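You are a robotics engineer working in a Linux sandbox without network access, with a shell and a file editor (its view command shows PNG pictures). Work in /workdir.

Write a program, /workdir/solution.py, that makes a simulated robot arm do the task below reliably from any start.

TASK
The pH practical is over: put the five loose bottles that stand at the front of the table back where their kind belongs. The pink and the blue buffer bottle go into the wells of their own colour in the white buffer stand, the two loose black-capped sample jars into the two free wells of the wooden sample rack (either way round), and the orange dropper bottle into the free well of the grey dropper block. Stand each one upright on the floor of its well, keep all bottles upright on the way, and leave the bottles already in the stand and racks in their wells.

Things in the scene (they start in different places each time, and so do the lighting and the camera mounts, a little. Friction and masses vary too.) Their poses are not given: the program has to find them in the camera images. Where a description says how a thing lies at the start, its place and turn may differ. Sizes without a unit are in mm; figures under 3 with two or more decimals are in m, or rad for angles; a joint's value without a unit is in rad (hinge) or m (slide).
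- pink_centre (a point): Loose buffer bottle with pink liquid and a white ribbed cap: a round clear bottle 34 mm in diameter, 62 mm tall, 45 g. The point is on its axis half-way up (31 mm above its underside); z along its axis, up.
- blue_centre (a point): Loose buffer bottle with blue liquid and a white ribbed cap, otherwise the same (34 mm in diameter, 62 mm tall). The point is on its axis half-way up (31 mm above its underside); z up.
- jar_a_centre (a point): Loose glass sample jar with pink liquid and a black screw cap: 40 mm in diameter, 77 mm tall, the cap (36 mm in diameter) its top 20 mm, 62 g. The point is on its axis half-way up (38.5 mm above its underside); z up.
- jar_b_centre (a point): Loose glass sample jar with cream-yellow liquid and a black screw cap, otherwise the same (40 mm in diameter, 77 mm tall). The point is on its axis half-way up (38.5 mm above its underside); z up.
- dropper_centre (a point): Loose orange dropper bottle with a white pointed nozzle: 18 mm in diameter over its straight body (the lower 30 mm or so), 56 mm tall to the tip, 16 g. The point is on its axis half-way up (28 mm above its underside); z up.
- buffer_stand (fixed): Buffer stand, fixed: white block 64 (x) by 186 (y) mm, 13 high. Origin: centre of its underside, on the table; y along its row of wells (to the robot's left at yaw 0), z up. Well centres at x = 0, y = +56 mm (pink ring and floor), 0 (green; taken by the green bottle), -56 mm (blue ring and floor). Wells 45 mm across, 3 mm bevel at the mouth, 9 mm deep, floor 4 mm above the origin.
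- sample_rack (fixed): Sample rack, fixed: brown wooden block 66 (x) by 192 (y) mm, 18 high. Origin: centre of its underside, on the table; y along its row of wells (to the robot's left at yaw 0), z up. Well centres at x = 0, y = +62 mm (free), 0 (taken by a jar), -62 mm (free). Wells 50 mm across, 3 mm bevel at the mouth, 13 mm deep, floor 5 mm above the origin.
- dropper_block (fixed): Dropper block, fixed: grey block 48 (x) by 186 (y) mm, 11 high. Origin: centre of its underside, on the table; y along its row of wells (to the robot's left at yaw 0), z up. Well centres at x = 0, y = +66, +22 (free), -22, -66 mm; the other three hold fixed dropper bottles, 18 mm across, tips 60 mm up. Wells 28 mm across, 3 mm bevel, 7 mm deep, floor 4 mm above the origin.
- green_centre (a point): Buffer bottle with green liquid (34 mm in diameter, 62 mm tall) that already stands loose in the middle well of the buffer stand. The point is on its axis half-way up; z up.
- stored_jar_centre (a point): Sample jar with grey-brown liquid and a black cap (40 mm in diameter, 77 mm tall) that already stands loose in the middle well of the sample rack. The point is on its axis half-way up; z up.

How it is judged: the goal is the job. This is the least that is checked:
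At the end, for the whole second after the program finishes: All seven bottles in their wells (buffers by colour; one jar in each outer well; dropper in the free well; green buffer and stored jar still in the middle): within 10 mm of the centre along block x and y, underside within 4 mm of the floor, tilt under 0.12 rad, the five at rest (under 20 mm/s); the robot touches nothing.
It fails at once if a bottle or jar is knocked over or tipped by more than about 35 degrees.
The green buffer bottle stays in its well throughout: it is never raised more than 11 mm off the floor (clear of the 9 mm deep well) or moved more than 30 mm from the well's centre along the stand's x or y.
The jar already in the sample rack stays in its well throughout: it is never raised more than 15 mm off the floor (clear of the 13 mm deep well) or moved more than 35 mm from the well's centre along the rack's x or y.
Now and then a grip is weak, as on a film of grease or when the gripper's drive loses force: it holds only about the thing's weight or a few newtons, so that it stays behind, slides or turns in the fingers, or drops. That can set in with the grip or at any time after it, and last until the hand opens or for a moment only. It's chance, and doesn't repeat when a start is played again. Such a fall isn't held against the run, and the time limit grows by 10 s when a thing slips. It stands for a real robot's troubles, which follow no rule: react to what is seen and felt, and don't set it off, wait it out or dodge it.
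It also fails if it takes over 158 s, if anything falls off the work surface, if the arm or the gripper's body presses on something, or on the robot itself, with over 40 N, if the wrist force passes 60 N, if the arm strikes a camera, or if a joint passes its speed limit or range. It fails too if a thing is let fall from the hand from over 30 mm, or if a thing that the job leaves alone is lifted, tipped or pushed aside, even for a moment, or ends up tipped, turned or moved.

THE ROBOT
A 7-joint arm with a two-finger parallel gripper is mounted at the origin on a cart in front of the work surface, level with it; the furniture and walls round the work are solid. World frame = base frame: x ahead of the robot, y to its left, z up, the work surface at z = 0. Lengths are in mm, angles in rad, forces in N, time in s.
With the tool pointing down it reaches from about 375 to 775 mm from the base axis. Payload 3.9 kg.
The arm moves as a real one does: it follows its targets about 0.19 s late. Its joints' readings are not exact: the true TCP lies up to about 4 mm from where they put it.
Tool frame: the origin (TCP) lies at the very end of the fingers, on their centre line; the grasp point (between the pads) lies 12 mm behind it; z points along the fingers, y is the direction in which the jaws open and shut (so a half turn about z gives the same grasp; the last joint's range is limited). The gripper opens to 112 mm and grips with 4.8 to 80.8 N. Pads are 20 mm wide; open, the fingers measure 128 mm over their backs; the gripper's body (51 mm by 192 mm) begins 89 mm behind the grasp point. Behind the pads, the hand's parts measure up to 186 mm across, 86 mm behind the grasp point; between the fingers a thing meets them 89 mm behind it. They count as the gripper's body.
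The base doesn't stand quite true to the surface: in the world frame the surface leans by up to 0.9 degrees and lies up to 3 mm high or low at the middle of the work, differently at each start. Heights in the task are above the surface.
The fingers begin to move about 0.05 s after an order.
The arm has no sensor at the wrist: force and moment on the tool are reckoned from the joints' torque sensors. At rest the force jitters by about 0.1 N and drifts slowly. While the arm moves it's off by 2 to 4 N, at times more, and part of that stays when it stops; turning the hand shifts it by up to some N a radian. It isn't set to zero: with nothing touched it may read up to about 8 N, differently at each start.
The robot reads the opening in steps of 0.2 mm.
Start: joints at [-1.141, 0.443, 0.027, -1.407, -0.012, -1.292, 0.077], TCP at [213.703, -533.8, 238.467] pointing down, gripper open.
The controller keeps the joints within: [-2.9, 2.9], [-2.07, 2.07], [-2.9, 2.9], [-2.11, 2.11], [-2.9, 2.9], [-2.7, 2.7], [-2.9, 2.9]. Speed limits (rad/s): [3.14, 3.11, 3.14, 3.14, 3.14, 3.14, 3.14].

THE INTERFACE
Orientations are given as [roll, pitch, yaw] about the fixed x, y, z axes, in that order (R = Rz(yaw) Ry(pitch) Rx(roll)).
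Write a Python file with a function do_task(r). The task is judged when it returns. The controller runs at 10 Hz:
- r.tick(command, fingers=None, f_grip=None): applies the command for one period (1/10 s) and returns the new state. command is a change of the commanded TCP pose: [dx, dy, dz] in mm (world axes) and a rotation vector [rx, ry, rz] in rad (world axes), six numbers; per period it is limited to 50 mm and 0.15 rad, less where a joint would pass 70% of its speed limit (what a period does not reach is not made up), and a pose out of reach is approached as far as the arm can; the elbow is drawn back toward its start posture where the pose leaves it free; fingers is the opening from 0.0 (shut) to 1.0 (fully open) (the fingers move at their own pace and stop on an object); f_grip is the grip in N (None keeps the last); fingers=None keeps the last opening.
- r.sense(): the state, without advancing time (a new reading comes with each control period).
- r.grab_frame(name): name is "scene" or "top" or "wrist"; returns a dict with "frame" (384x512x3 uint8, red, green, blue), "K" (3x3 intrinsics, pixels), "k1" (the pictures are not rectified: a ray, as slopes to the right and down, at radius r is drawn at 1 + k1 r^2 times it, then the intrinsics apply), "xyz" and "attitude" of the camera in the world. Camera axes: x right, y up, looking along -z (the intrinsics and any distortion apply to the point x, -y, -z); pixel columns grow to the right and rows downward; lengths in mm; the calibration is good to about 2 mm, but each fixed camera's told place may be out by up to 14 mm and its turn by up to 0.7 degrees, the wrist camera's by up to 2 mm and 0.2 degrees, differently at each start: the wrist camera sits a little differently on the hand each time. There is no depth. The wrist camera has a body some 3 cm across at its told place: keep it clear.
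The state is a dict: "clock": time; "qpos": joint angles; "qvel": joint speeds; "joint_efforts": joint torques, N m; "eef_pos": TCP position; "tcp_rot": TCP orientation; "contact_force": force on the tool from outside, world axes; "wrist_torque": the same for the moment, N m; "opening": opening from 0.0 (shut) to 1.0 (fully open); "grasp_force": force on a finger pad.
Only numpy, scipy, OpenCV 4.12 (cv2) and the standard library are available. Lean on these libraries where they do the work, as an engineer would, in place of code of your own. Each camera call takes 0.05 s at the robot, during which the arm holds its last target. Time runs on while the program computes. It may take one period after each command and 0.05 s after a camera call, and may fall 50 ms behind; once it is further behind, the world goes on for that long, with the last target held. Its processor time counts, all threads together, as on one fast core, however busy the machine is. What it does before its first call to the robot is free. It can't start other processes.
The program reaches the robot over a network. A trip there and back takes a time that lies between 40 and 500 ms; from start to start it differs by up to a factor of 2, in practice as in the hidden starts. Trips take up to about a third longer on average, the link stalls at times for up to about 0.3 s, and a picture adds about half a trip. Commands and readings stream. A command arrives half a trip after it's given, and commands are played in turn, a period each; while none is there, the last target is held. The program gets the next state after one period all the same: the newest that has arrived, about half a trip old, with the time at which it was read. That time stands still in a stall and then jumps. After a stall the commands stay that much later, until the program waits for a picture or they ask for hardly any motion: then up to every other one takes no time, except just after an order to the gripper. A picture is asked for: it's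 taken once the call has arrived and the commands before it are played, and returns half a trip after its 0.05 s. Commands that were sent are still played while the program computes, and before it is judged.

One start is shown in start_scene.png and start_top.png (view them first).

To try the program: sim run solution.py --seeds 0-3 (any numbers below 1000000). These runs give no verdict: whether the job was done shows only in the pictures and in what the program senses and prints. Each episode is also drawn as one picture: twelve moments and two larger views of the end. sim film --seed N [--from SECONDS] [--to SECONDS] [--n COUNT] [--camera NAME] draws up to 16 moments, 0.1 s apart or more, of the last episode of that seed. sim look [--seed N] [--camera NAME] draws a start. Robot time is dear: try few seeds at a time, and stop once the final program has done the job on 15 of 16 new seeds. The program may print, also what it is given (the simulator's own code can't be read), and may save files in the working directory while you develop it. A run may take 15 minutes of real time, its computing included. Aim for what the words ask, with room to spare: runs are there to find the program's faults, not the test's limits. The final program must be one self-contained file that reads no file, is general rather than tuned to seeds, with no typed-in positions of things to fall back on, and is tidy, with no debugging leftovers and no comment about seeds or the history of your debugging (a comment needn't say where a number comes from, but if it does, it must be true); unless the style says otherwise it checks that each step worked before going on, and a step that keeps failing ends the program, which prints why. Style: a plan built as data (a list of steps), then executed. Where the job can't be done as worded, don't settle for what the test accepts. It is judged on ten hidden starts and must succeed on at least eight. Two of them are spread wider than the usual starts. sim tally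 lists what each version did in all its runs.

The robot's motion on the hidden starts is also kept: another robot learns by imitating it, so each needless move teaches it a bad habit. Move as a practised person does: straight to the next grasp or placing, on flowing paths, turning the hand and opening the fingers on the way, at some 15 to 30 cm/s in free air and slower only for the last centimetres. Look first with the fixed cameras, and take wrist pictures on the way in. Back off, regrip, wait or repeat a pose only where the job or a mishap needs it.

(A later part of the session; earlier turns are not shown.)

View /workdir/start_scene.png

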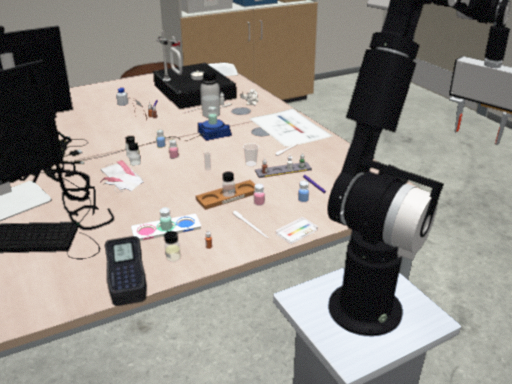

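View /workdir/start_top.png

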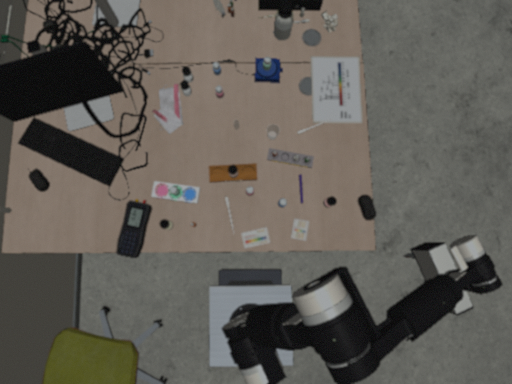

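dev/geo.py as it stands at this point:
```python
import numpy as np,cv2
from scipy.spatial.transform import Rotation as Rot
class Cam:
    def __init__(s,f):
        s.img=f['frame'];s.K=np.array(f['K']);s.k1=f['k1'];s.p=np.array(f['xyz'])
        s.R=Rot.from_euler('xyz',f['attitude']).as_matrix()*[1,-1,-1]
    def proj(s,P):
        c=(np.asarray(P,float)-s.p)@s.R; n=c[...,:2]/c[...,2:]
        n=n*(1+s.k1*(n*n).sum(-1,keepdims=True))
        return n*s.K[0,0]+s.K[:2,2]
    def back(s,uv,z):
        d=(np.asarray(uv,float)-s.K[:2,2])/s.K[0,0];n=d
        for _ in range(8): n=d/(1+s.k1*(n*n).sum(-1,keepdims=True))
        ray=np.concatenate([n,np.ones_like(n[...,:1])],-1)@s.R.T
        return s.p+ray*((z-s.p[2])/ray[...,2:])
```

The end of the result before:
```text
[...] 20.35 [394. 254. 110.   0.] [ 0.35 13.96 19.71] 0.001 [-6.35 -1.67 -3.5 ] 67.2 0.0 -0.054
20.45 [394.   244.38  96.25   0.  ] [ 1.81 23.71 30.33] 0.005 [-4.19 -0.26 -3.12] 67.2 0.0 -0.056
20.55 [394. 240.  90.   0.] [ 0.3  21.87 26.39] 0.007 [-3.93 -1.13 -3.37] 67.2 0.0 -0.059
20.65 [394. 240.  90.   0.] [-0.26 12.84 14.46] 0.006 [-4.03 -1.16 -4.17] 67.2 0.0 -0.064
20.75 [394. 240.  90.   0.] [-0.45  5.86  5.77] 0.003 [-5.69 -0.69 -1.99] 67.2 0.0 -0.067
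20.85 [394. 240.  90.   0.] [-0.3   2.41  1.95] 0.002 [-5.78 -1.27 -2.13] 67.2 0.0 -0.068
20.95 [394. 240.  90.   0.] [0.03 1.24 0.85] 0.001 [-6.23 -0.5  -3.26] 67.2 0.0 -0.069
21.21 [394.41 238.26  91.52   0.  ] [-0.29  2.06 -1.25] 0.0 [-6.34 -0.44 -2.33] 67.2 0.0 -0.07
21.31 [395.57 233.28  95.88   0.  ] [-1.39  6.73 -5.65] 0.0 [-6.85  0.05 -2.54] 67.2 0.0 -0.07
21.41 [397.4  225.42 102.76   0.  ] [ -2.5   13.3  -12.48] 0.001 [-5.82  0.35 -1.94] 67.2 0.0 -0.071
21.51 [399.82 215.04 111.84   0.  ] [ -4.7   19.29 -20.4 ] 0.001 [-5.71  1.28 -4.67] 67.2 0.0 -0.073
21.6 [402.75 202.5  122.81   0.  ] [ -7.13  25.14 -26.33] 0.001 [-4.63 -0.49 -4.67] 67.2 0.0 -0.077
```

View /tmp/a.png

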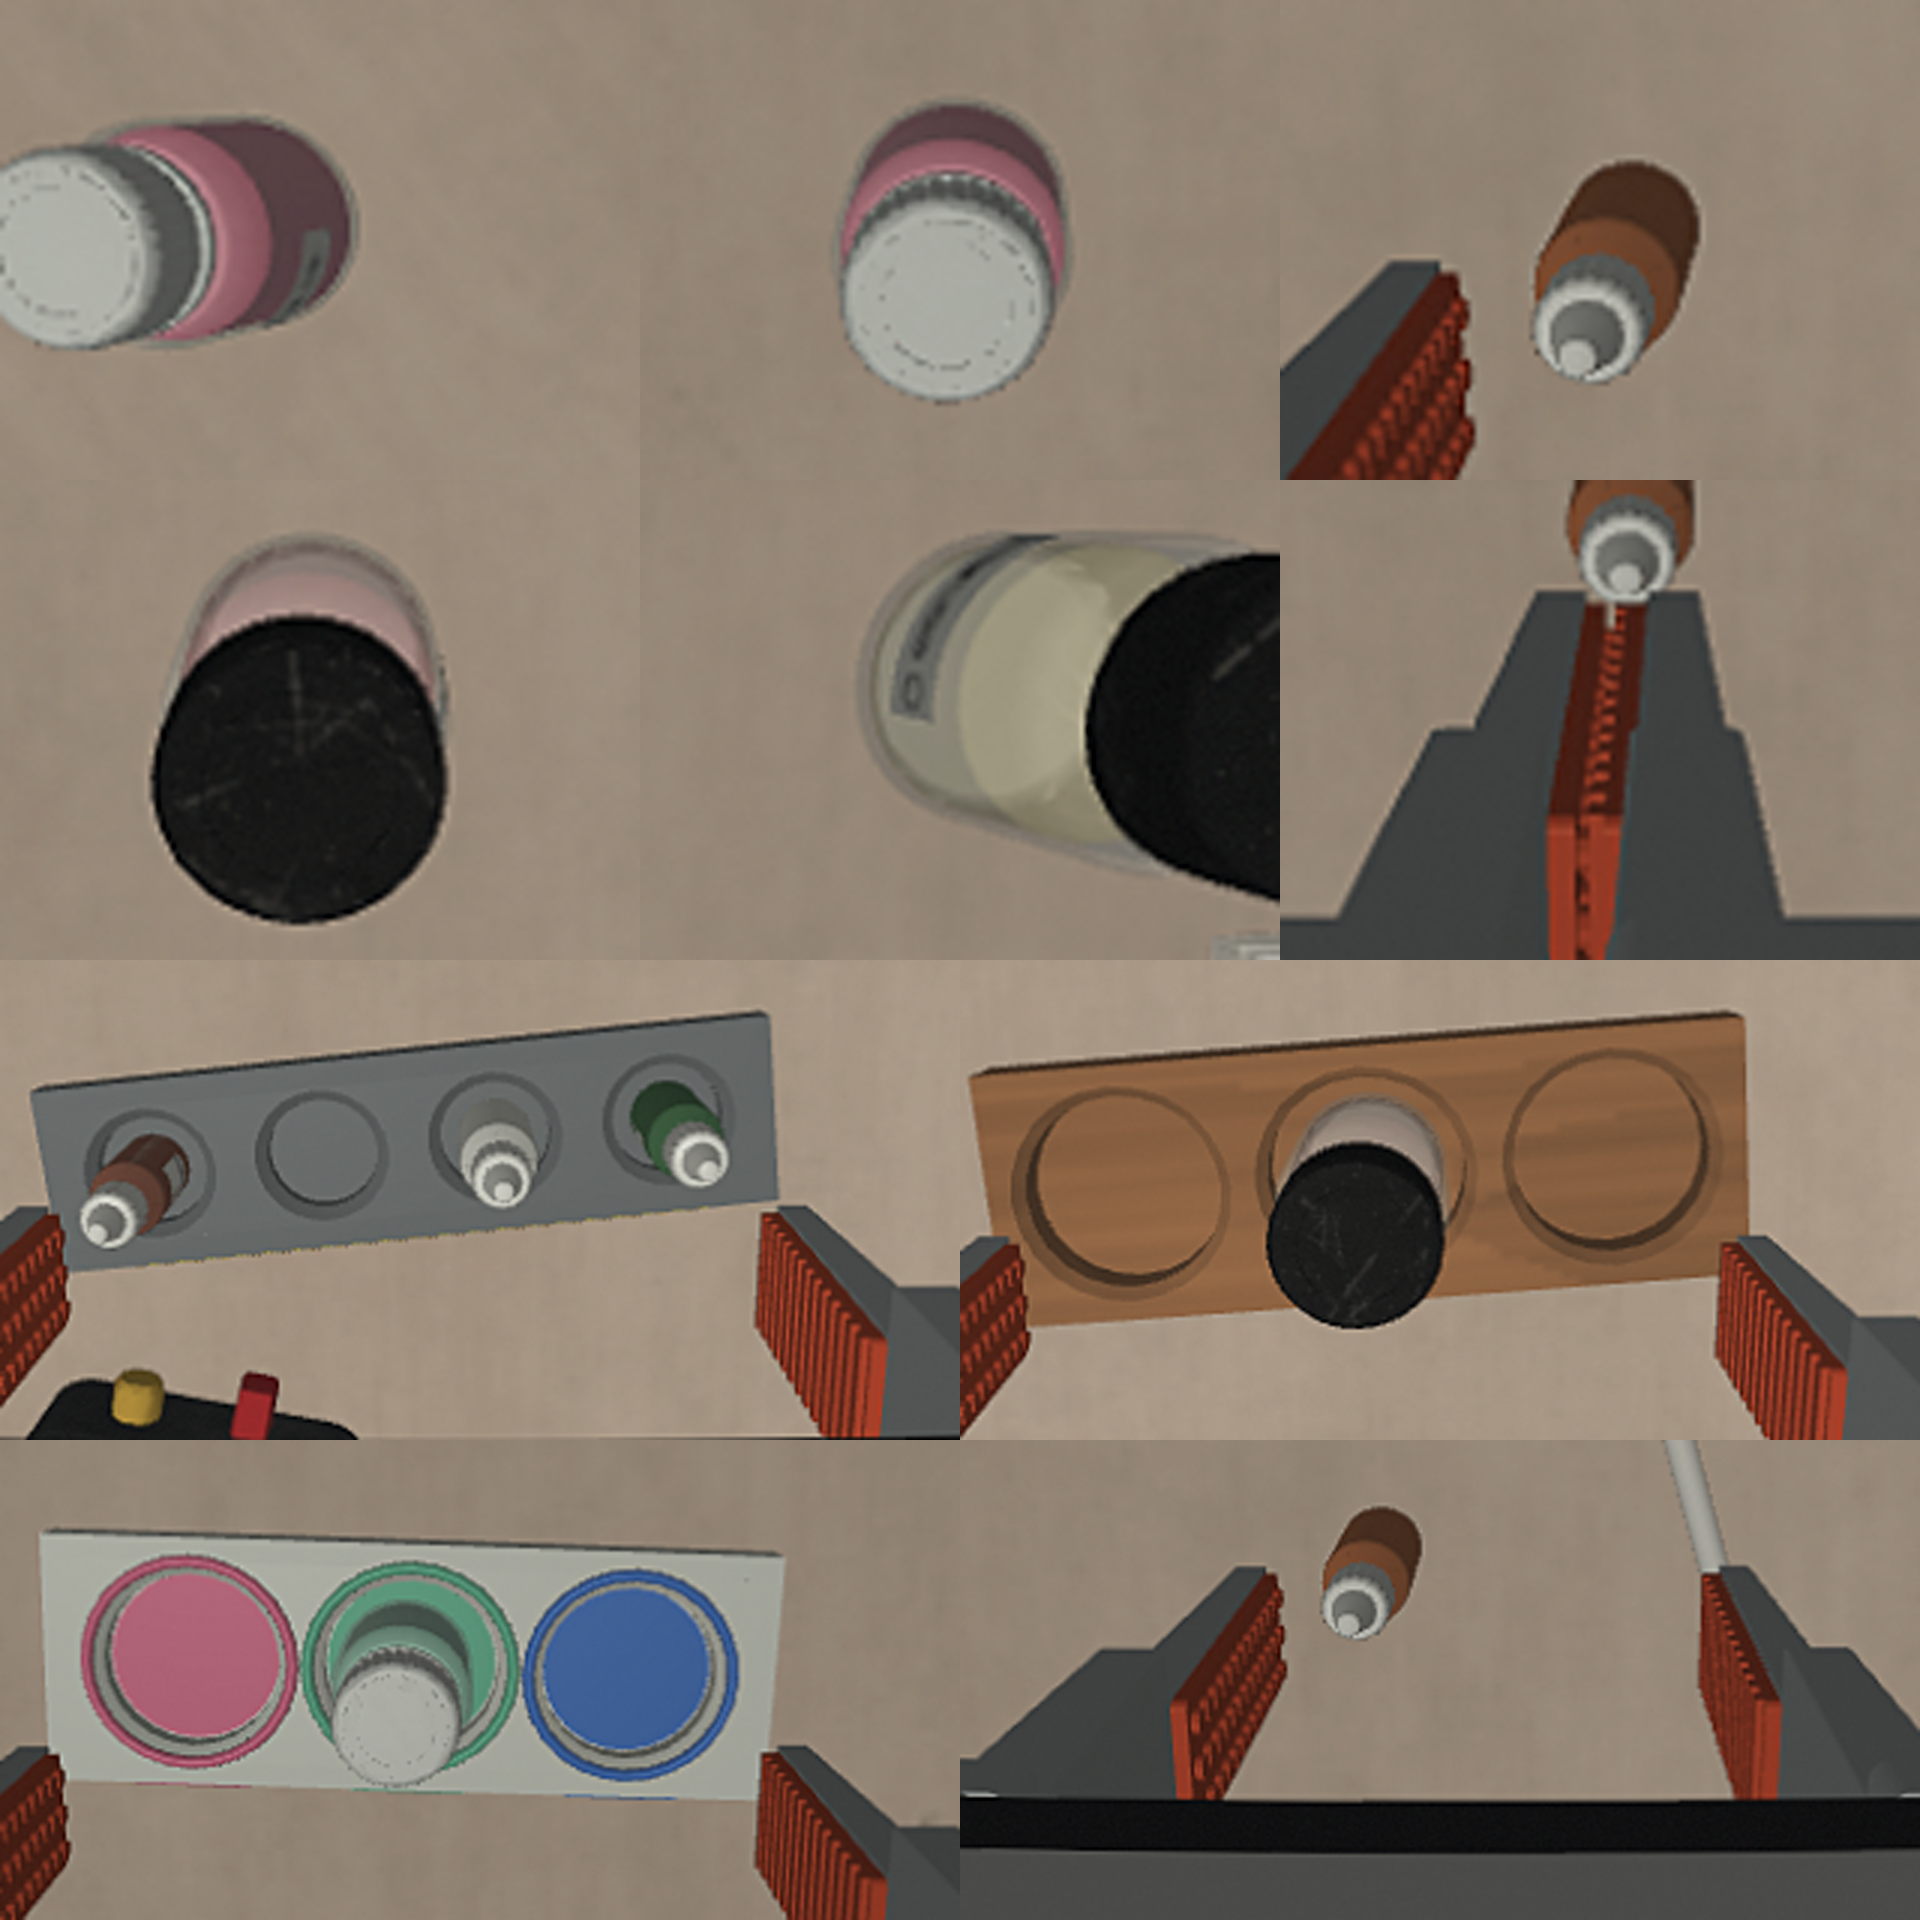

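```bash
cd /workdir; cat > dev/m1.py <<'E'
import pickle,cv2,numpy as np,sys
from geo import *
np.set_printoptions(precision=2,suppress=True,linewidth=200)
log,pics=pickle.load(open('/workdir/dev/data/p1.pkl','rb'))
C={p[0]:Cam(p[1]) for p in pics}
for p in pics[1:-1]:
    s=p[3];R=Rot.from_euler('xyz',s['tcp_rot']).as_matrix();c=C[p[0]]
    print(p[0],R.T@(c.p-s['eef_pos']),Rot.from_matrix(R.T@c.R).as_rotvec(degrees=True))
# finger points in the shut picture
p=[p for p in pics if p[0]=='shut'][0];s=p[3];R=Rot.from_euler('xyz',s['tcp_rot']).as_matrix();c=C['shut']
for X,Y in [(1538,592),(1698,592),(1474,728),(1434,730),(1724,728),(1742,732),(1338,916),(1784,916),(1550,817),(1620,817),(1588,604),(1646,604)]:
    uv=np.array([170+(X-1280+.5)/5-.5,200+(Y-480+.5)/5-.5]);ray=R.T@(c.back(uv,0)-c.p);o=R.T@(c.p-s['eef_pos'])
    print((X,Y),[o+ray*(w-o[0])/ray[0] for w in(10,13)])
ray=R.T@(c.back([240,299],0)-c.p);print('body',o+ray*(25.5-o[0])/ray[0])
# centroids of the blue cap in the three pictures
for n in('blue_mv','blue_mv2','blue'):
    c=C[n];m=(c.img.min(2)>140).astype(np.uint8);m=cv2.morphologyEx(m,cv2.MORPH_CLOSE,np.ones((3,3)));k,l,st,ce=cv2.connectedComponentsWithStats(m)
    for i in range(1,k):
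        if st[i,4]>600:print(n,st[i],c.back(ce[i],62))
for n in('pink','high'):
    c=C[n];m=(c.img.min(2)>140).astype(np.uint8);m=cv2.morphologyEx(m,cv2.MORPH_CLOSE,np.ones((3,3)));k,l,st,ce=cv2.connectedComponentsWithStats(m)
    for i in range(1,k):
        if st[i,4]>300:print(n,st[i],c.back(ce[i],62))
# side elevations: the picture laid on the upright plane through the axis, facing the camera
def elev(n,xy):
    c=C[n];d=np.array(xy)-c.p[:2];d/=np.linalg.norm(d);t=np.array([-d[1],d[0]])
    u,z=np.meshgrid(np.arange(-30,30,.125),np.arange(100,-40,-.125))
    P=np.stack([xy[0]+u*t[0],xy[1]+u*t[1],z],-1);uv=c.proj(P).astype(np.float32)
    return cv2.remap(c.img[...,::-1],uv[...,0],uv[...,1],cv2.INTER_CUBIC)
E
cd dev; python3 m1.py
```

```text
blue_mv [  67.15   13.05 -193.09] [-9.75 -9.82 90.3 ]
blue_mv2 [  67.74    9.28 -191.47] [-9.81 -9.83 89.89]
blue [  68.53    7.18 -191.1 ] [-9.83 -9.74 89.62]
pink [  68.54    6.5  -190.78] [-9.85 -9.76 89.55]
stand [  68.03    6.84 -190.49] [-9.74 -9.9  89.61]
stand90 [  67.66    7.86 -190.45] [-9.85 -9.77 89.75]
rack [  68.1     8.21 -191.68] [-9.74 -9.8  89.69]
j1 [  68.51    6.44 -190.43] [-9.85 -9.84 89.59]
j2 [  68.35    7.17 -190.76] [-9.82 -9.82 89.64]
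block [  68.11    7.1  -190.67] [-9.83 -9.83 89.64]
drop [  68.37    6.72 -190.57] [-9.85 -9.81 89.62]
shut [  68.23    7.   -190.66] [-9.83 -9.82 89.64]
drop2 [  68.18    6.67 -190.89] [-9.83 -9.82 89.62]
high [  68.      7.39 -190.49] [-9.84 -9.84 89.71]
(1538, 592) [array([10.  , -9.11,  1.49]), array([13.  , -8.28, -8.41])]
(1698, 592) [array([10.  ,  6.45,  1.48]), array([13.  ,  6.48, -8.42])]
(1474, 728) [array([ 10.  , -11.3 , -35.83]), array([ 13.  , -10.36, -43.81])]
(1434, 730) [array([ 10.  , -14.44, -36.3 ]), array([ 13.  , -13.34, -44.25])]
(1724, 728) [array([ 10.  ,   8.62, -35.8 ]), array([ 13.  ,   8.53, -43.78])]
(1742, 732) [array([ 10.  ,  10.03, -36.7 ]), array([ 13.  ,   9.88, -44.63])]
(1338, 916) [array([ 10.  , -16.34, -69.77]), array([ 13.  , -15.14, -76.  ])]
(1784, 916) [array([ 10.  ,  12.11, -69.65]), array([ 13.  ,  11.85, -75.89])]
(1550, 817) [array([ 10.  ,  -3.95, -53.7 ]), array([ 13.  ,  -3.39, -60.76])]
(1620, 817) [array([ 10.  ,   1.04, -53.69]), array([ 13.  ,   1.34, -60.75])]
(1588, 604) [array([10.  , -4.03, -2.45]), array([ 13.  ,  -3.46, -12.15])]
(1646, 604) [array([10.  ,  1.5 , -2.45]), array([ 13.  ,   1.79, -12.15])]
body [  25.5     3.84 -107.92]
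blue_mv [  0 123  21  37 637] [ 530.66 -231.29   62.  ]
blue_mv [ 211  179   37   35 1020] [ 407.6 -334.7   62. ]
blue_mv2 [  0 120  31  37 961] [ 532.87 -229.13   62.  ]
blue_mv2 [ 223  181   37   36 1041] [ 407.61 -334.75   62.  ]
blue [  0 116  29  38 931] [ 532.52 -229.53   62.  ]
blue [ 223  180   38   36 1058] [ 407.59 -334.69   62.  ]
pink [   0    0  231   16 2440] [ 657.7 -163.5   62. ]
pink [ 216  191   39   39 1183] [ 532.55 -230.03   62.  ]
high [456  72  25  25 489] [ 535.14 -228.65   62.  ]
high [ 54 139  50 113 473] [430.29 186.4   62.  ]
high [ 360  193   56   70 2464] [ 382.59 -153.96   62.  ]
high [ 197  197   89   55 3596] [386.36   6.8   62.  ]
```

```bash
cd /workdir/dev; cat > m2.py <<'E'
import pickle,cv2,numpy as np,sys
from geo import *
from scipy.optimize import least_squares
from scipy.ndimage import map_coordinates
np.set_printoptions(precision=2,suppress=True,linewidth=200)
log,pics=pickle.load(open('/workdir/dev/data/p1.pkl','rb'))
C={p[0]:Cam(p[1]) for p in pics}
def ov(n,xy,rings,z0=0,w=50,f=6):
    c=C[n];m=c.proj([*xy,30]);x0,y0=int(m[0])-w,int(m[1])-w
    im=cv2.resize(np.pad(c.img[...,::-1],((80,80),(80,80),(0,0)))[y0+80:y0+80+2*w,x0+80:x0+80+2*w],None,fx=f,fy=f,interpolation=cv2.INTER_CUBIC)
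    a=np.linspace(0,6.283,30)
    for i,(z,r) in enumerate(rings):
        uv=c.proj(np.stack([xy[0]+r*np.cos(a),xy[1]+r*np.sin(a),a*0+z+z0],-1))
        for u in uv: cv2.circle(im,tuple(((u-[x0,y0]+.5)*f-.5).round().astype(int).tolist()),2,[(0,255,0),(0,0,255),(255,255,0),(0,255,255),(255,0,255),(255,0,0)][i],-1)
    return im
B=[(61,13),(48,13.3),(33,16),(1.5,16),(0,17)]
J=[(76,18),(57,18),(30,18.5),(0,20)]
D=[(0,9),(29,9),(35,6.7),(44,6.5),(56,1.8)]
z0=float(sys.argv[1])
a=np.hstack([ov('pink',(532.5,-230),B,z0),ov('blue',(532.3,-229.7),B,z0),ov('blue',(407.6,-334.7),B,z0)])
b=np.hstack([ov('j2',(443,97),J,z0),ov('drop2',(443,97),J,z0),ov('high',(443,97),J,z0)])
c=np.hstack([ov(n,(394.5,270.5),D,z0,25,12) for n in('drop','drop2','high')])
cv2.imwrite('/tmp/a.png',np.vstack([a,b,c]))
E
python3 m2.py 0
```

View /tmp/a.png

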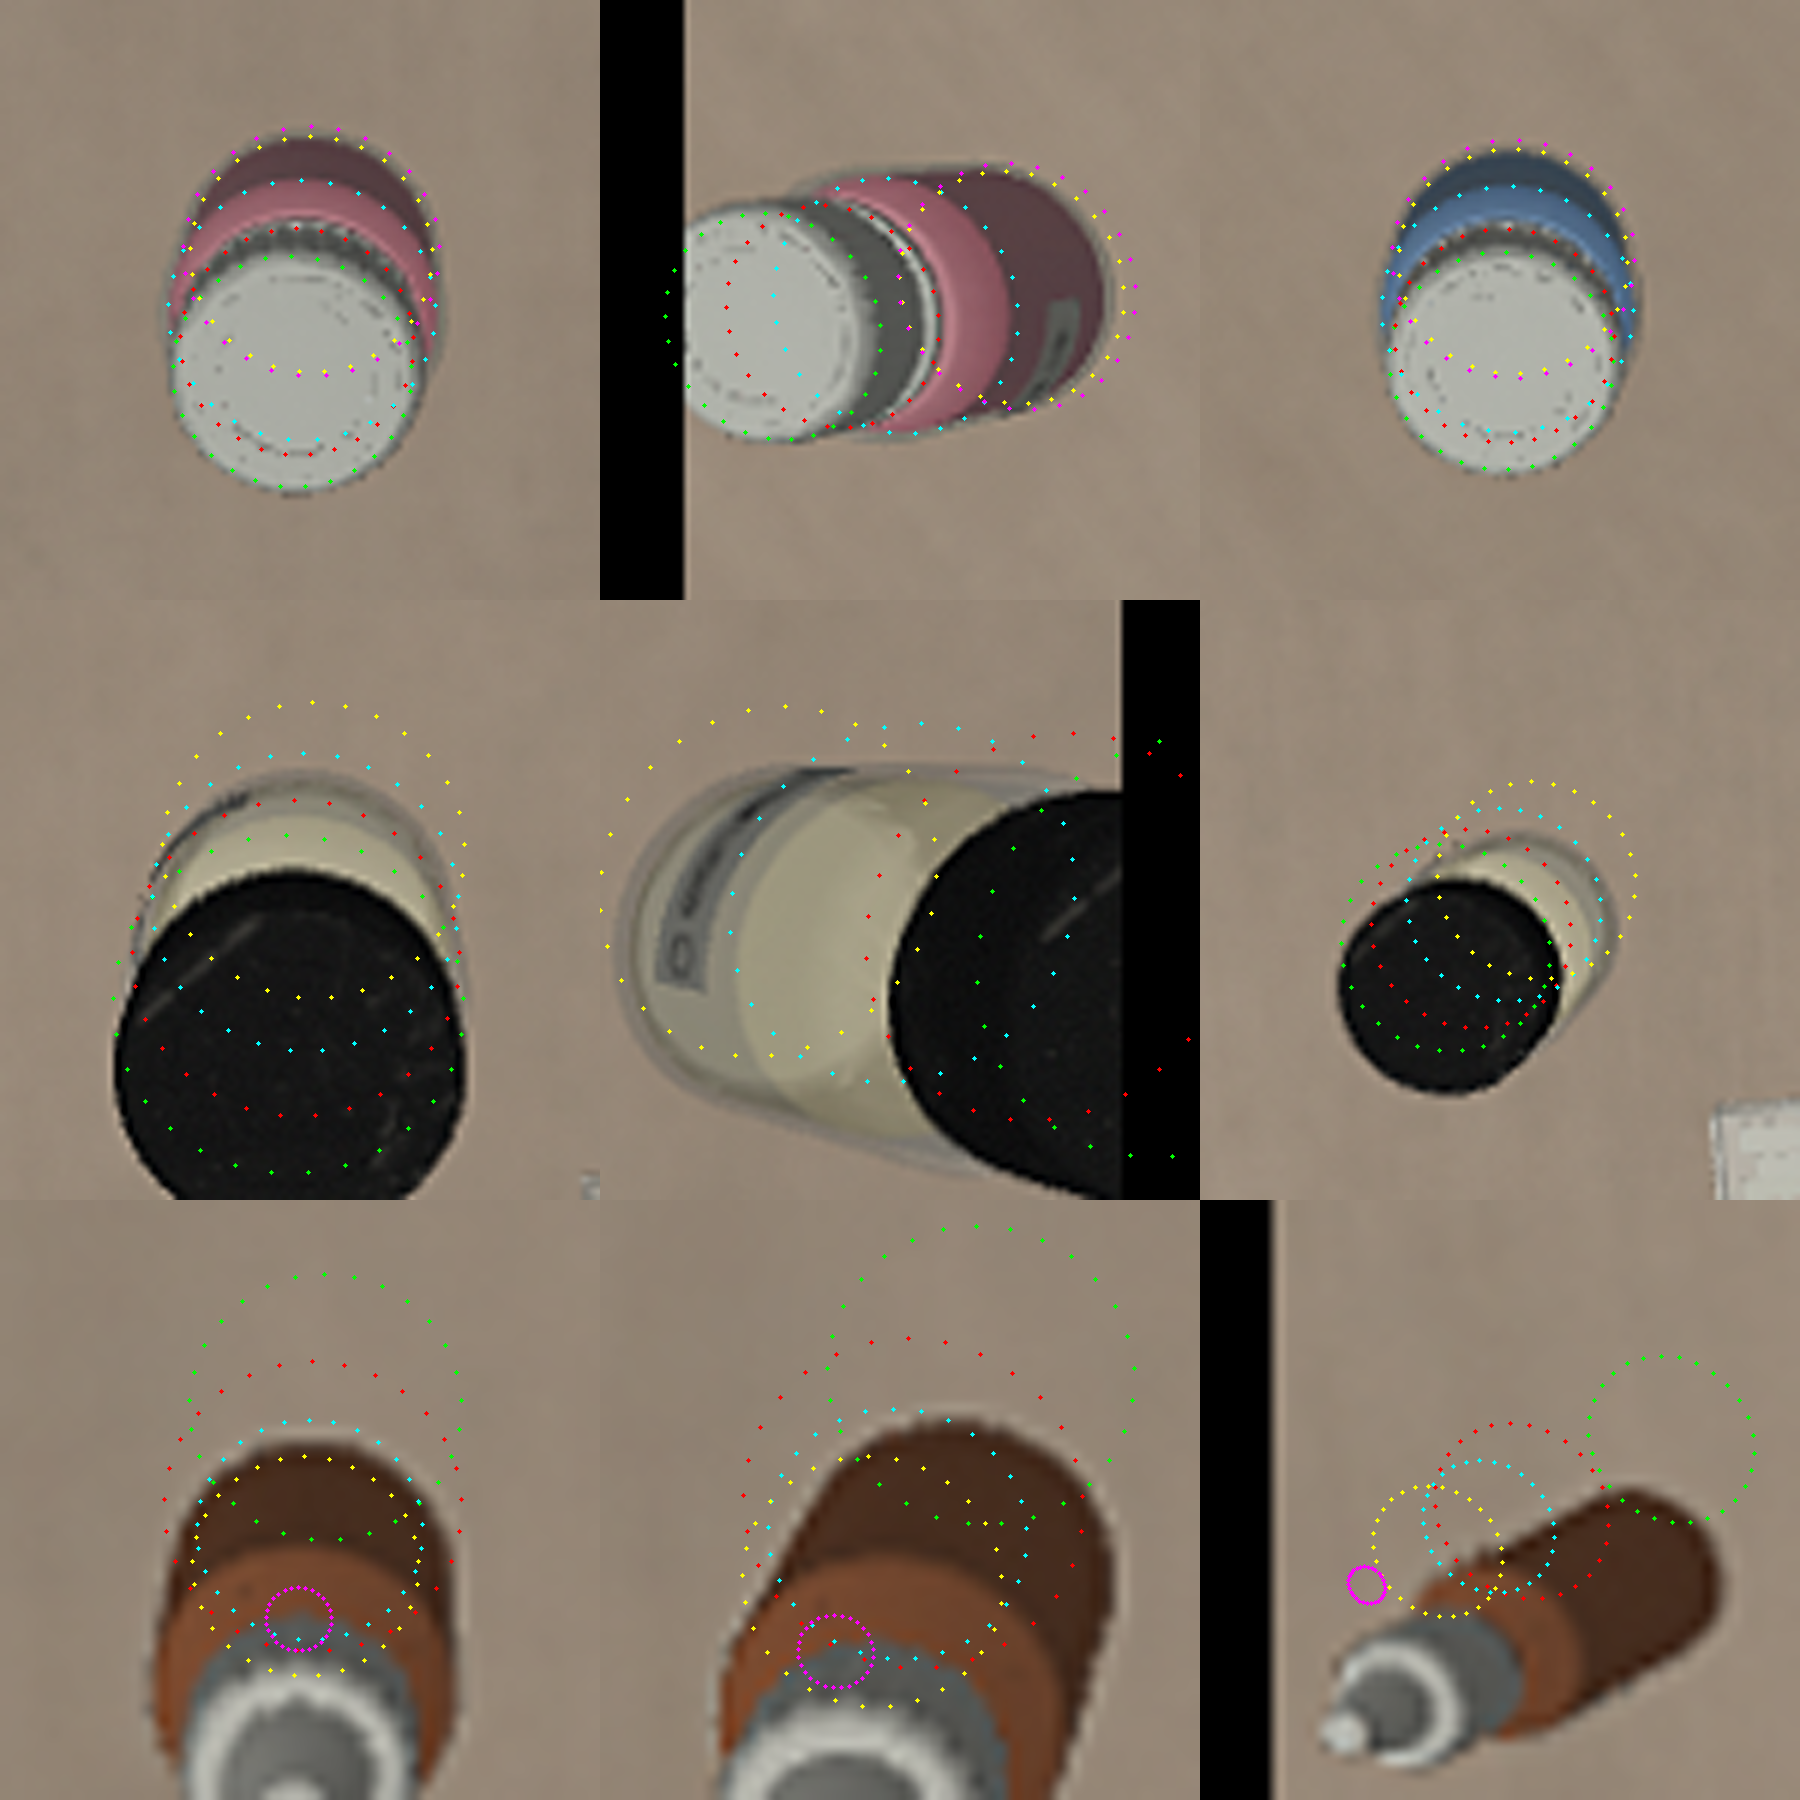

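```bash
cd /workdir/dev; cat > reg.py <<'E'
# approximate calibration for `sim look` pictures: register them to the seed-0 picture
import pickle,glob,cv2,numpy as np,os
from geo import *
from scipy.optimize import least_squares
d=pickle.load(open(glob.glob('data/p0*')[0],'rb'));f0=d['top'];c0=Cam(f0)
def g(i):
    i=cv2.cvtColor(i,cv2.COLOR_RGB2GRAY).astype(np.float32);return cv2.GaussianBlur(i,(0,0),2)
m=np.zeros((384,512),np.uint8);m[10:120,130:400]=1;m[120:270,10:140]=1;m[245:262,140:400]=1;m[120:262,355:400]=1
out={}
for p in glob.glob('look/top_*.png'):
    s=int(p.split('_')[1][:-4]);im=cv2.imread(p)[...,::-1].copy()
    a,b=g(f0['frame']),g(im);sh,_=cv2.phaseCorrelate(a[:270],b[:270])
    W=np.array([[1,0,sh[0]],[0,1,sh[1]]],np.float32)
    cc,W=cv2.findTransformECC(a,b,W,cv2.MOTION_AFFINE,(3,60,1e-5),m,5)
    P=np.array([[x,y,0] for x in(300,600,900) for y in(-450,0,450)],float);uv=c0.proj(P)@W[:,:2].T+W[:,2]
    def mk(v):
        K=f0['K'].copy();K[0,0]=K[1,1]=K[0,0]*(1+v[3]);return dict(frame=im,K=K,k1=f0['k1'],xyz=f0['xyz'],attitude=f0['attitude']+v[:3])
    r=least_squares(lambda v:(Cam(mk(v)).proj(P)-uv).ravel(),np.zeros(4));out[s]=mk(r.x)
    if cc<.9:print(s,cc,r.x)
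pickle.dump(out,open('data/looks.pkl','wb'))
E
cd ..; for s in $(seq 40 119); do p=$(sim look --seed $s --camera top | cut -d' ' -f2); mv $p dev/look/top_$s.png; done; rm pics/look_*; cd dev; python3 reg.py
cat > v.py <<'E'
import pickle,numpy as np,cv2
from geo import *
L=pickle.load(open('data/looks.pkl','rb'))
X,Y=np.meshgrid(np.arange(840,280,-2.),np.arange(560,-560,-2.),indexing='ij')
ims=[]
for s in (0,5,9,10,15,17,20,23):
    c=Cam(L[s]);uv=c.proj(np.stack([X,Y,X*0],-1)).astype(np.float32)
    im=cv2.remap(c.img.astype(np.float32),uv[...,0],uv[...,1],cv2.INTER_CUBIC)
    med=np.median(im.reshape(-1,3),0);print(s,med,np.percentile(im.reshape(-1,3),1,axis=0))
    ims.append(cv2.resize(np.clip(im/med*150,0,255)[...,::-1],None,fx=1.7,fy=1.7,interpolation=cv2.INTER_CUBIC))
cv2.imwrite('/tmp/a.png',np.vstack([np.hstack(ims[i:i+2]) for i in range(0,8,2)]))
E
python3 v.py
```

View /tmp/a.png

```text
0 [153.34427  130.23373  109.262856] [29.030964 27.855154 26.685656]
5 [133.00601  120.924576 113.335724] [25.076218 25.443695 26.203989]
9 [134.15921 120.04744 111.03833] [25.103973 25.255465 25.357933]
10 [158.89188  139.79674  117.991974] [45.642147 41.100445 36.500854]
15 [136.04126  122.015366 112.85497 ] [45.96961  43.190845 41.694412]
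17 [126.10353 114.93089  99.21524] [40.528004 38.729675 34.429066]
20 [137.24628  116.60812   97.632095] [29.701548 29.243237 29.46777 ]
23 [166.22522  136.02603  108.905685] [30.229021 28.51572  26.518314]
[ WARN:0@0.578] global loadsave.cpp:1063 imwrite_ Unsupported depth image for selected encoder is fallbacked to CV_8U.
```

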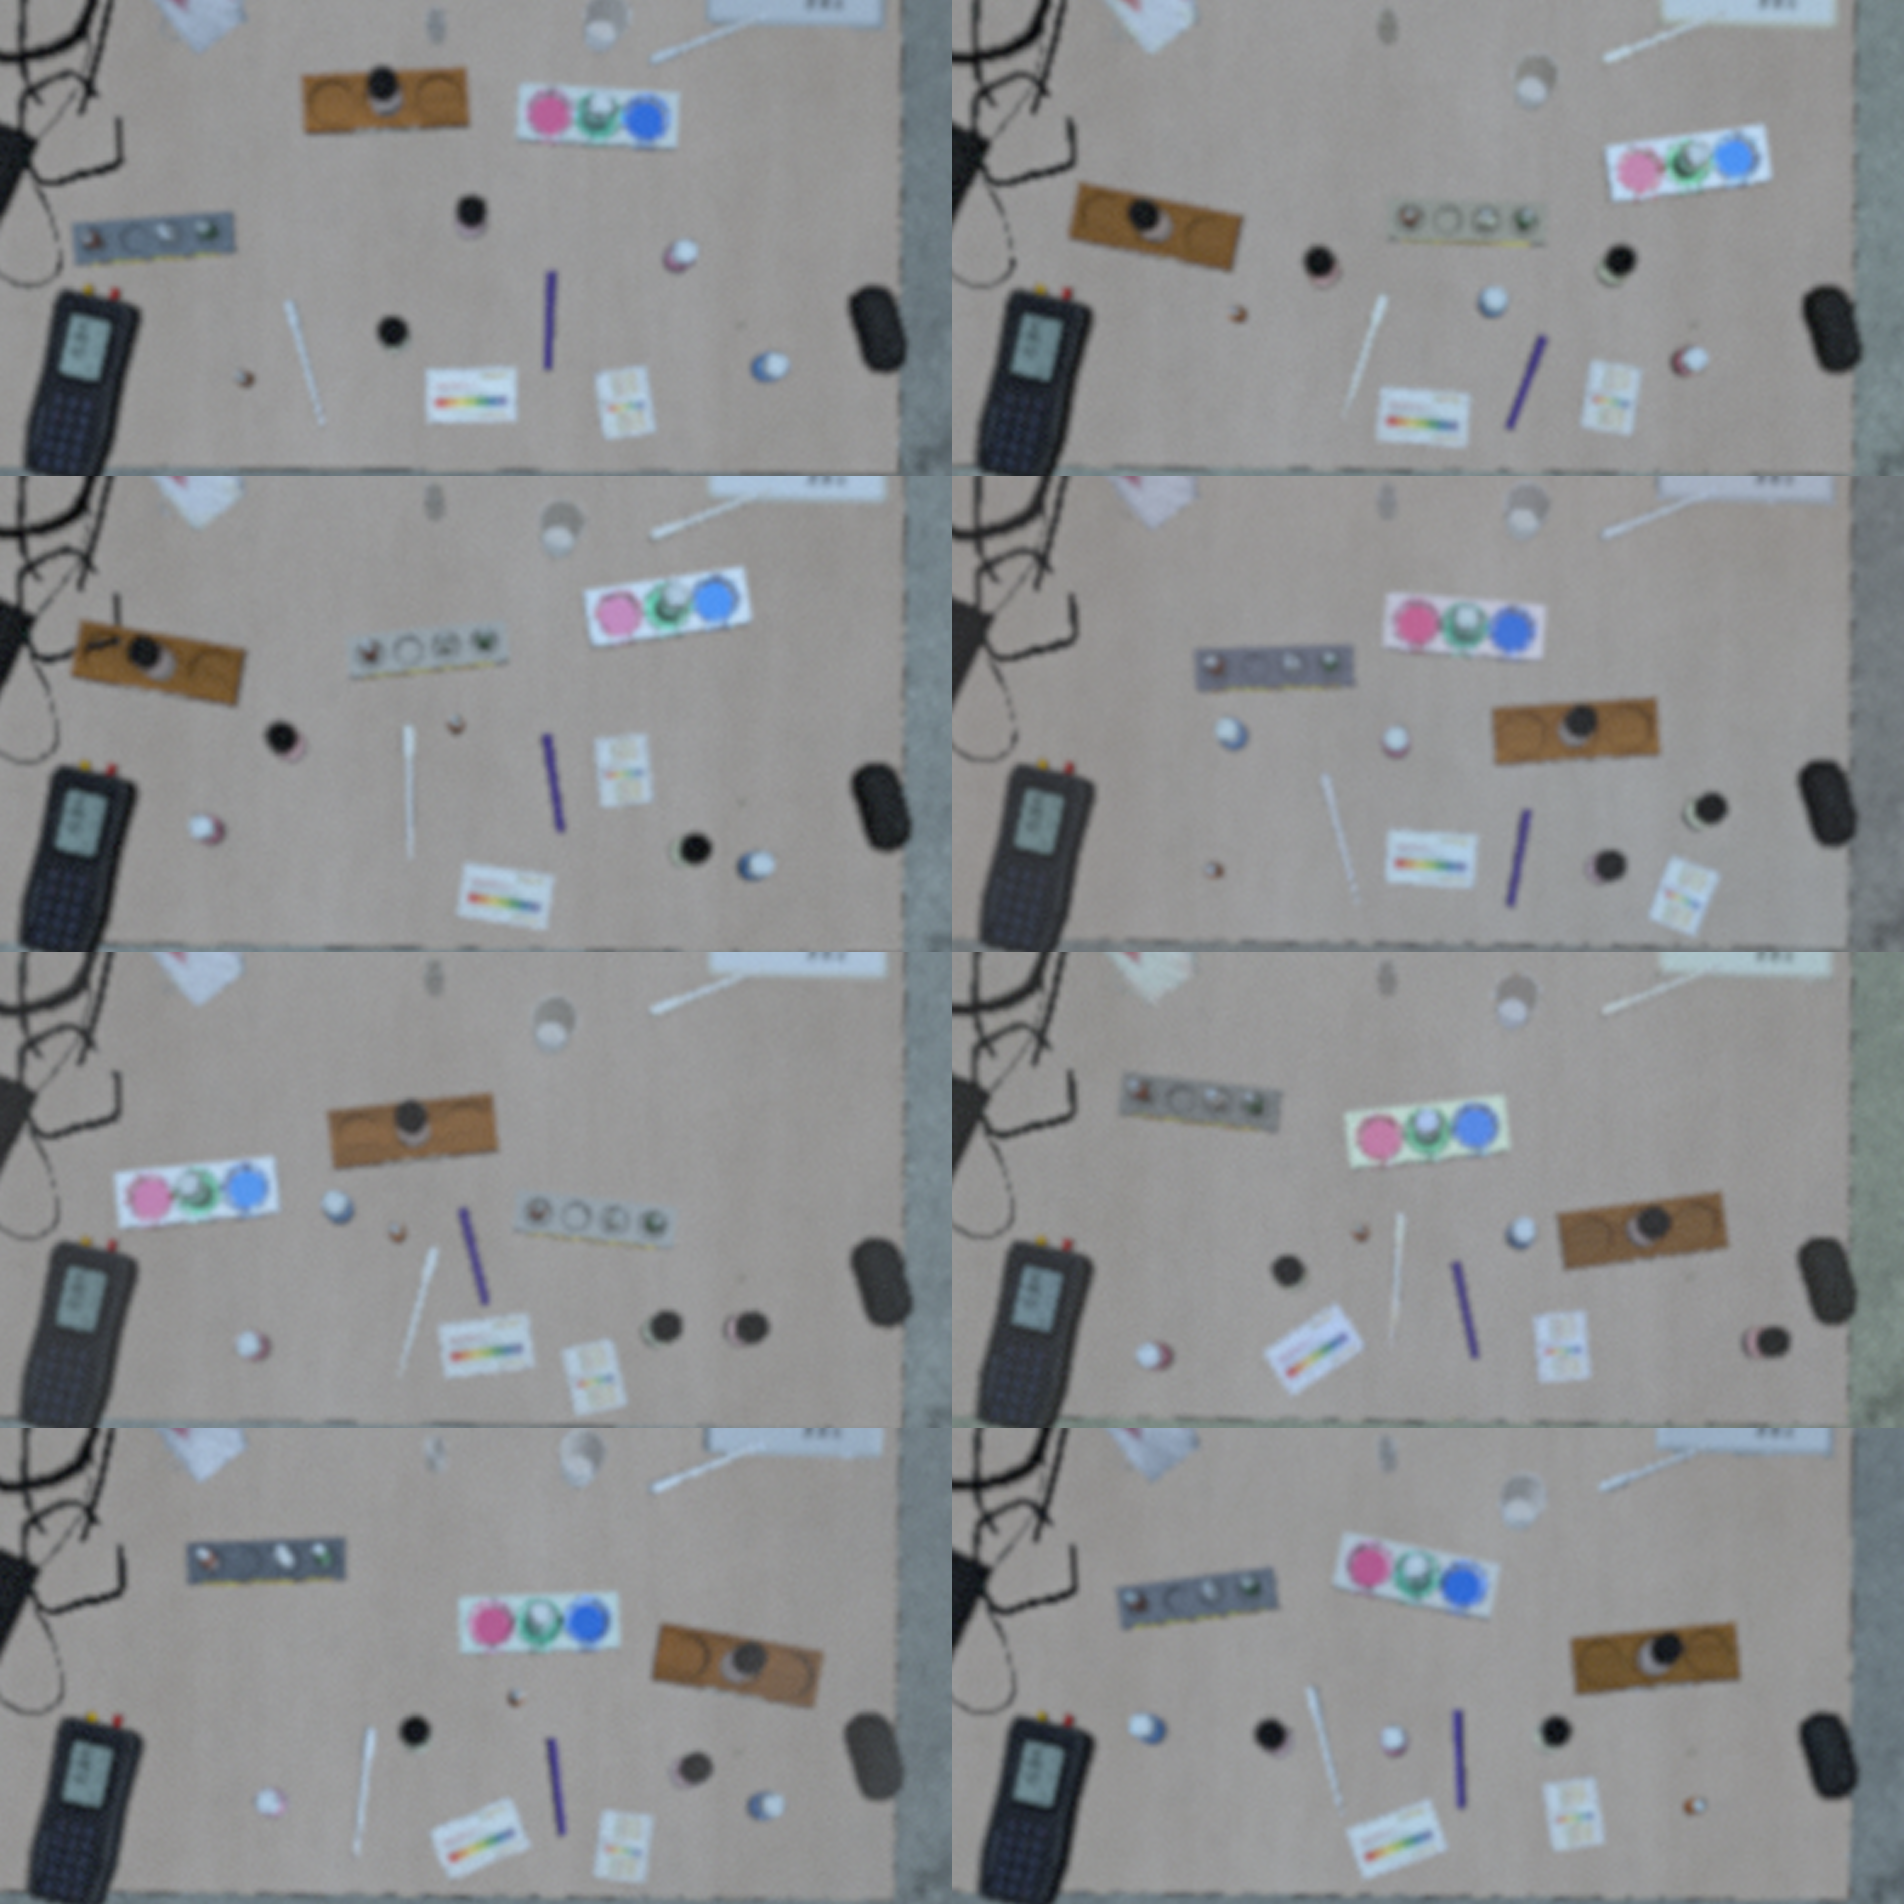

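```bash
cd /workdir/dev; cat > top.py <<'E'
import numpy as np,cv2
from geo import Cam
CELL=3.0
GX,GY=np.meshgrid(np.arange(270,860,CELL),np.arange(-570,570,CELL),indexing='ij')
def cues(cam):
    uv=cam.proj(np.stack([GX,GY,0*GX],-1)).astype(np.float32)
    im=cv2.remap(cam.img.astype(np.float32),uv[...,0],uv[...,1],cv2.INTER_LINEAR,borderMode=cv2.BORDER_REPLICATE)+1
    im=cv2.GaussianBlur(im,(0,0),.6)
    u,v=(GX-GX.mean())/500,GY/500
    B=np.stack([u*0+1,u,v,u*u,u*v,v*v],-1).astype(np.float32)
    A,s=B[::4,::4].reshape(-1,6),im[::4,::4].reshape(-1,3)
    bg=np.median(s,0)
    for tol in(.12,.06,.04):
        k=np.abs(s/bg-1).max(1)<tol;co=np.linalg.lstsq(A[k],s[k],rcond=None)[0];bg=A@co
    r,g,b=np.moveaxis(np.log(im/(B@co)),-1,0)
    lum=(r+g+b)/3;c=lambda a:np.clip(a,0,1).astype(np.float32)
    return dict(dark=c(-lum/.6),white=c(np.minimum(g/.15,b/.22)),red=c((r-g)/.25)*c((b-g+.1)/.1),blue=c((b-r)/.5),green=c((g-r)/.2)*c((g-b+.05)/.05),
      brown=c((r-b)/.3),other=c((np.sqrt((lum/.12)**2+((r-b)/.08)**2+((r-g)/.06)**2)-.3)),rg=r-g,br=b-r,lum=lum)
def disc(x,y,r,cy=0): return np.hypot(x,y-cy)<r
def box(x,y,w,l): return (abs(x)<w/2)&(abs(y)<l/2)
def unit(m): return m.astype(np.float32)/m.sum()
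def outline(x,y,w,l): return unit(box(x,y,w,l))-unit(box(x,y,w+36,l+36)&~box(x,y,w+6,l+6))
SIG=dict(stand=lambda x,y:dict(red=.5*unit(disc(x,y,26,56)),blue=.5*unit(disc(x,y,26,-56)),other=.5*outline(x,y,64,186)),
 rack=lambda x,y:dict(brown=outline(x,y,66,192)),
 block=lambda x,y:dict(other=outline(x,y,48,186),brown=.3*unit(disc(x,y,14,66)),green=.3*unit(disc(x,y,14,-66))))
YAWS=np.arange(-.7,.71,.1)
def grid(R,cell=CELL):
    a=np.arange(-int(R/cell),int(R/cell)+1)*cell;return np.meshgrid(a,a,indexing='ij')
x,y=grid(125)
KER={n:[f(np.cos(a)*x+np.sin(a)*y,np.cos(a)*y-np.sin(a)*x) for a in YAWS] for n,f in SIG.items()}
def filt(m,k): return cv2.filter2D(m,-1,k,borderType=cv2.BORDER_REPLICATE)
def true_xy(cam,p,z): return cam.p[:2]+(np.array(p)-cam.p[:2])*(1-z/cam.p[2])
def survey(cam):
    C=cues(cam);free=np.hypot(GX,GY)<840;out={}
    for n,(w,l,h) in dict(stand=(64,186,13),rack=(66,192,18),block=(48,186,11)).items():
        S=np.stack([sum(filt(C[f],k) for f,k in ks.items()) for ks in KER[n]])*free
        a,i,j=np.unravel_index(S.argmax(),S.shape);yaw=YAWS[a]
        if 0<a<len(YAWS)-1:
            p,q,r=S[a-1:a+2,max(i-1,0):i+2,max(j-1,0):j+2].max((1,2));yaw+=.1*.5*(p-r)/(p-2*q+r)
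        dx,dy=GX-GX[i,j],GY-GY[i,j];u,v=np.cos(yaw)*dx+np.sin(yaw)*dy,np.cos(yaw)*dy-np.sin(yaw)*dx
        out[n]=(true_xy(cam,(GX[i,j],GY[i,j]),h),yaw,S.max(),S.max(0)[np.hypot(dx,dy)>100].max())
        free=free&~box(u,v,w+24,l+24)
    x,y=grid(36);d=np.hypot(x,y)
    m=lambda f,a,b:filt(C[f],unit((d>=a)&(d<b)))
    free&=np.hypot(GX,GY)<800
    tint=np.maximum(m('red',0,26)*1.5,m('blue',0,26)-.0)
    S=dict(jar=m('dark',0,16)-1.5*m('dark',27,35),
      buffer=m('white',0,10)-1.5*m('white',19,27)-.5*m('other',32,37),
      dropper=np.minimum(m('other',0,11),4*m('brown',0,11))-2*m('other',23,31))
    for n,k,h in(('jar',2,70),('buffer',2,60),('dropper',1,25)):
        s=S[n]*free;res=[]
        for t in range(k+1):
            i,j=np.unravel_index(s.argmax(),s.shape);near=np.hypot(GX-GX[i,j],GY-GY[i,j])
            w=near<28
            res.append((true_xy(cam,(GX[i,j],GY[i,j]),h),s[i,j],(C['rg'][w]-.5*C['br'][w]).mean()));s=s*(near>36)
            if t<k: free=free&(near>36)
        out[n]=res
    return out
if __name__=='__main__':
    import pickle,time
    np.set_printoptions(precision=2,suppress=True,linewidth=200);cv2.setNumThreads(1)
    L=pickle.load(open('data/looks.pkl','rb'));T=[];O={}
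    for s in sorted(L):
        t=time.process_time();o=survey(Cam(L[s]));t=time.process_time()-t;O[s]=o
        T.append([s,t]+[v for n in('stand','rack','block') for v in o[n][2:]]+[o['jar'][1][1],o['jar'][2][1],o['buffer'][1][1],o['buffer'][2][1],o['dropper'][0][1],o['dropper'][1][1],abs(o['buffer'][0][2]-o['buffer'][1][2])])
    T=np.array(T);print(T.min(0),T.max(0),sep='\n')
    for c in range(2,14,2):
        k=np.argsort(T[:,c]-T[:,c+1])[:5];print(c,[(int(T[i,0]),*T[i,c:c+2].round(2).tolist()) for i in k])
    for n in('stand','rack','block'):
        a=np.array([[*o[n][0],o[n][1],np.hypot(*o[n][0])] for o in O.values()]);print(n,a.min(0),a.max(0))
    for n in('jar','buffer','dropper'):
        a=np.array([[*q[0],np.hypot(*q[0])] for o in O.values() for q in o[n][:-1]]);print(n,a.min(0),a.max(0))
    pickle.dump(O,open('/tmp/O.pkl','wb'))
E
python3 top.py
```

```text
[0.   0.45 1.21 0.49 0.74 0.37 0.84 0.48 0.74 0.35 0.8  0.41 0.27 0.01 0.05]
[119.     0.55   1.44   0.78   0.85   0.45   1.19   0.74   0.97   0.46   0.98   0.84   1.     0.16   0.14]
2 [(78, 1.27, 0.78), (61, 1.21, 0.68), (24, 1.21, 0.62), (33, 1.31, 0.71), (18, 1.33, 0.72)]
4 [(89, 0.79, 0.45), (41, 0.74, 0.4), (40, 0.77, 0.41), (105, 0.78, 0.41), (28, 0.79, 0.42)]
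6 [(41, 0.94, 0.74), (44, 0.99, 0.72), (65, 0.92, 0.65), (11, 0.84, 0.56), (73, 1.02, 0.71)]
8 [(79, 0.75, 0.38), (84, 0.74, 0.36), (45, 0.8, 0.35), (87, 0.82, 0.36), (18, 0.82, 0.36)]
10 [(99, 0.8, 0.79), (43, 0.89, 0.83), (39, 0.9, 0.84), (51, 0.92, 0.84), (22, 0.92, 0.82)]
12 [(110, 0.31, 0.07), (41, 0.27, 0.03), (102, 0.33, 0.01), (68, 0.41, 0.05), (96, 0.42, 0.06)]
stand [ 475.6  -380.27   -0.22  533.06] [716.28 353.67   0.19 728.34]
rack [ 510.58 -372.92   -0.21  522.81] [720.77 370.15   0.19 729.49]
block [ 475.81 -371.92   -0.2   522.12] [716.85 375.01   0.19 730.04]
jar [ 318.6  -403.78  421.  ] [603.2  358.97 640.  ]
buffer [ 324.25 -409.82  426.72] [585.24 355.95 614.12]
dropper [ 321.16 -400.39  426.15] [586.21 377.09 632.88]
```

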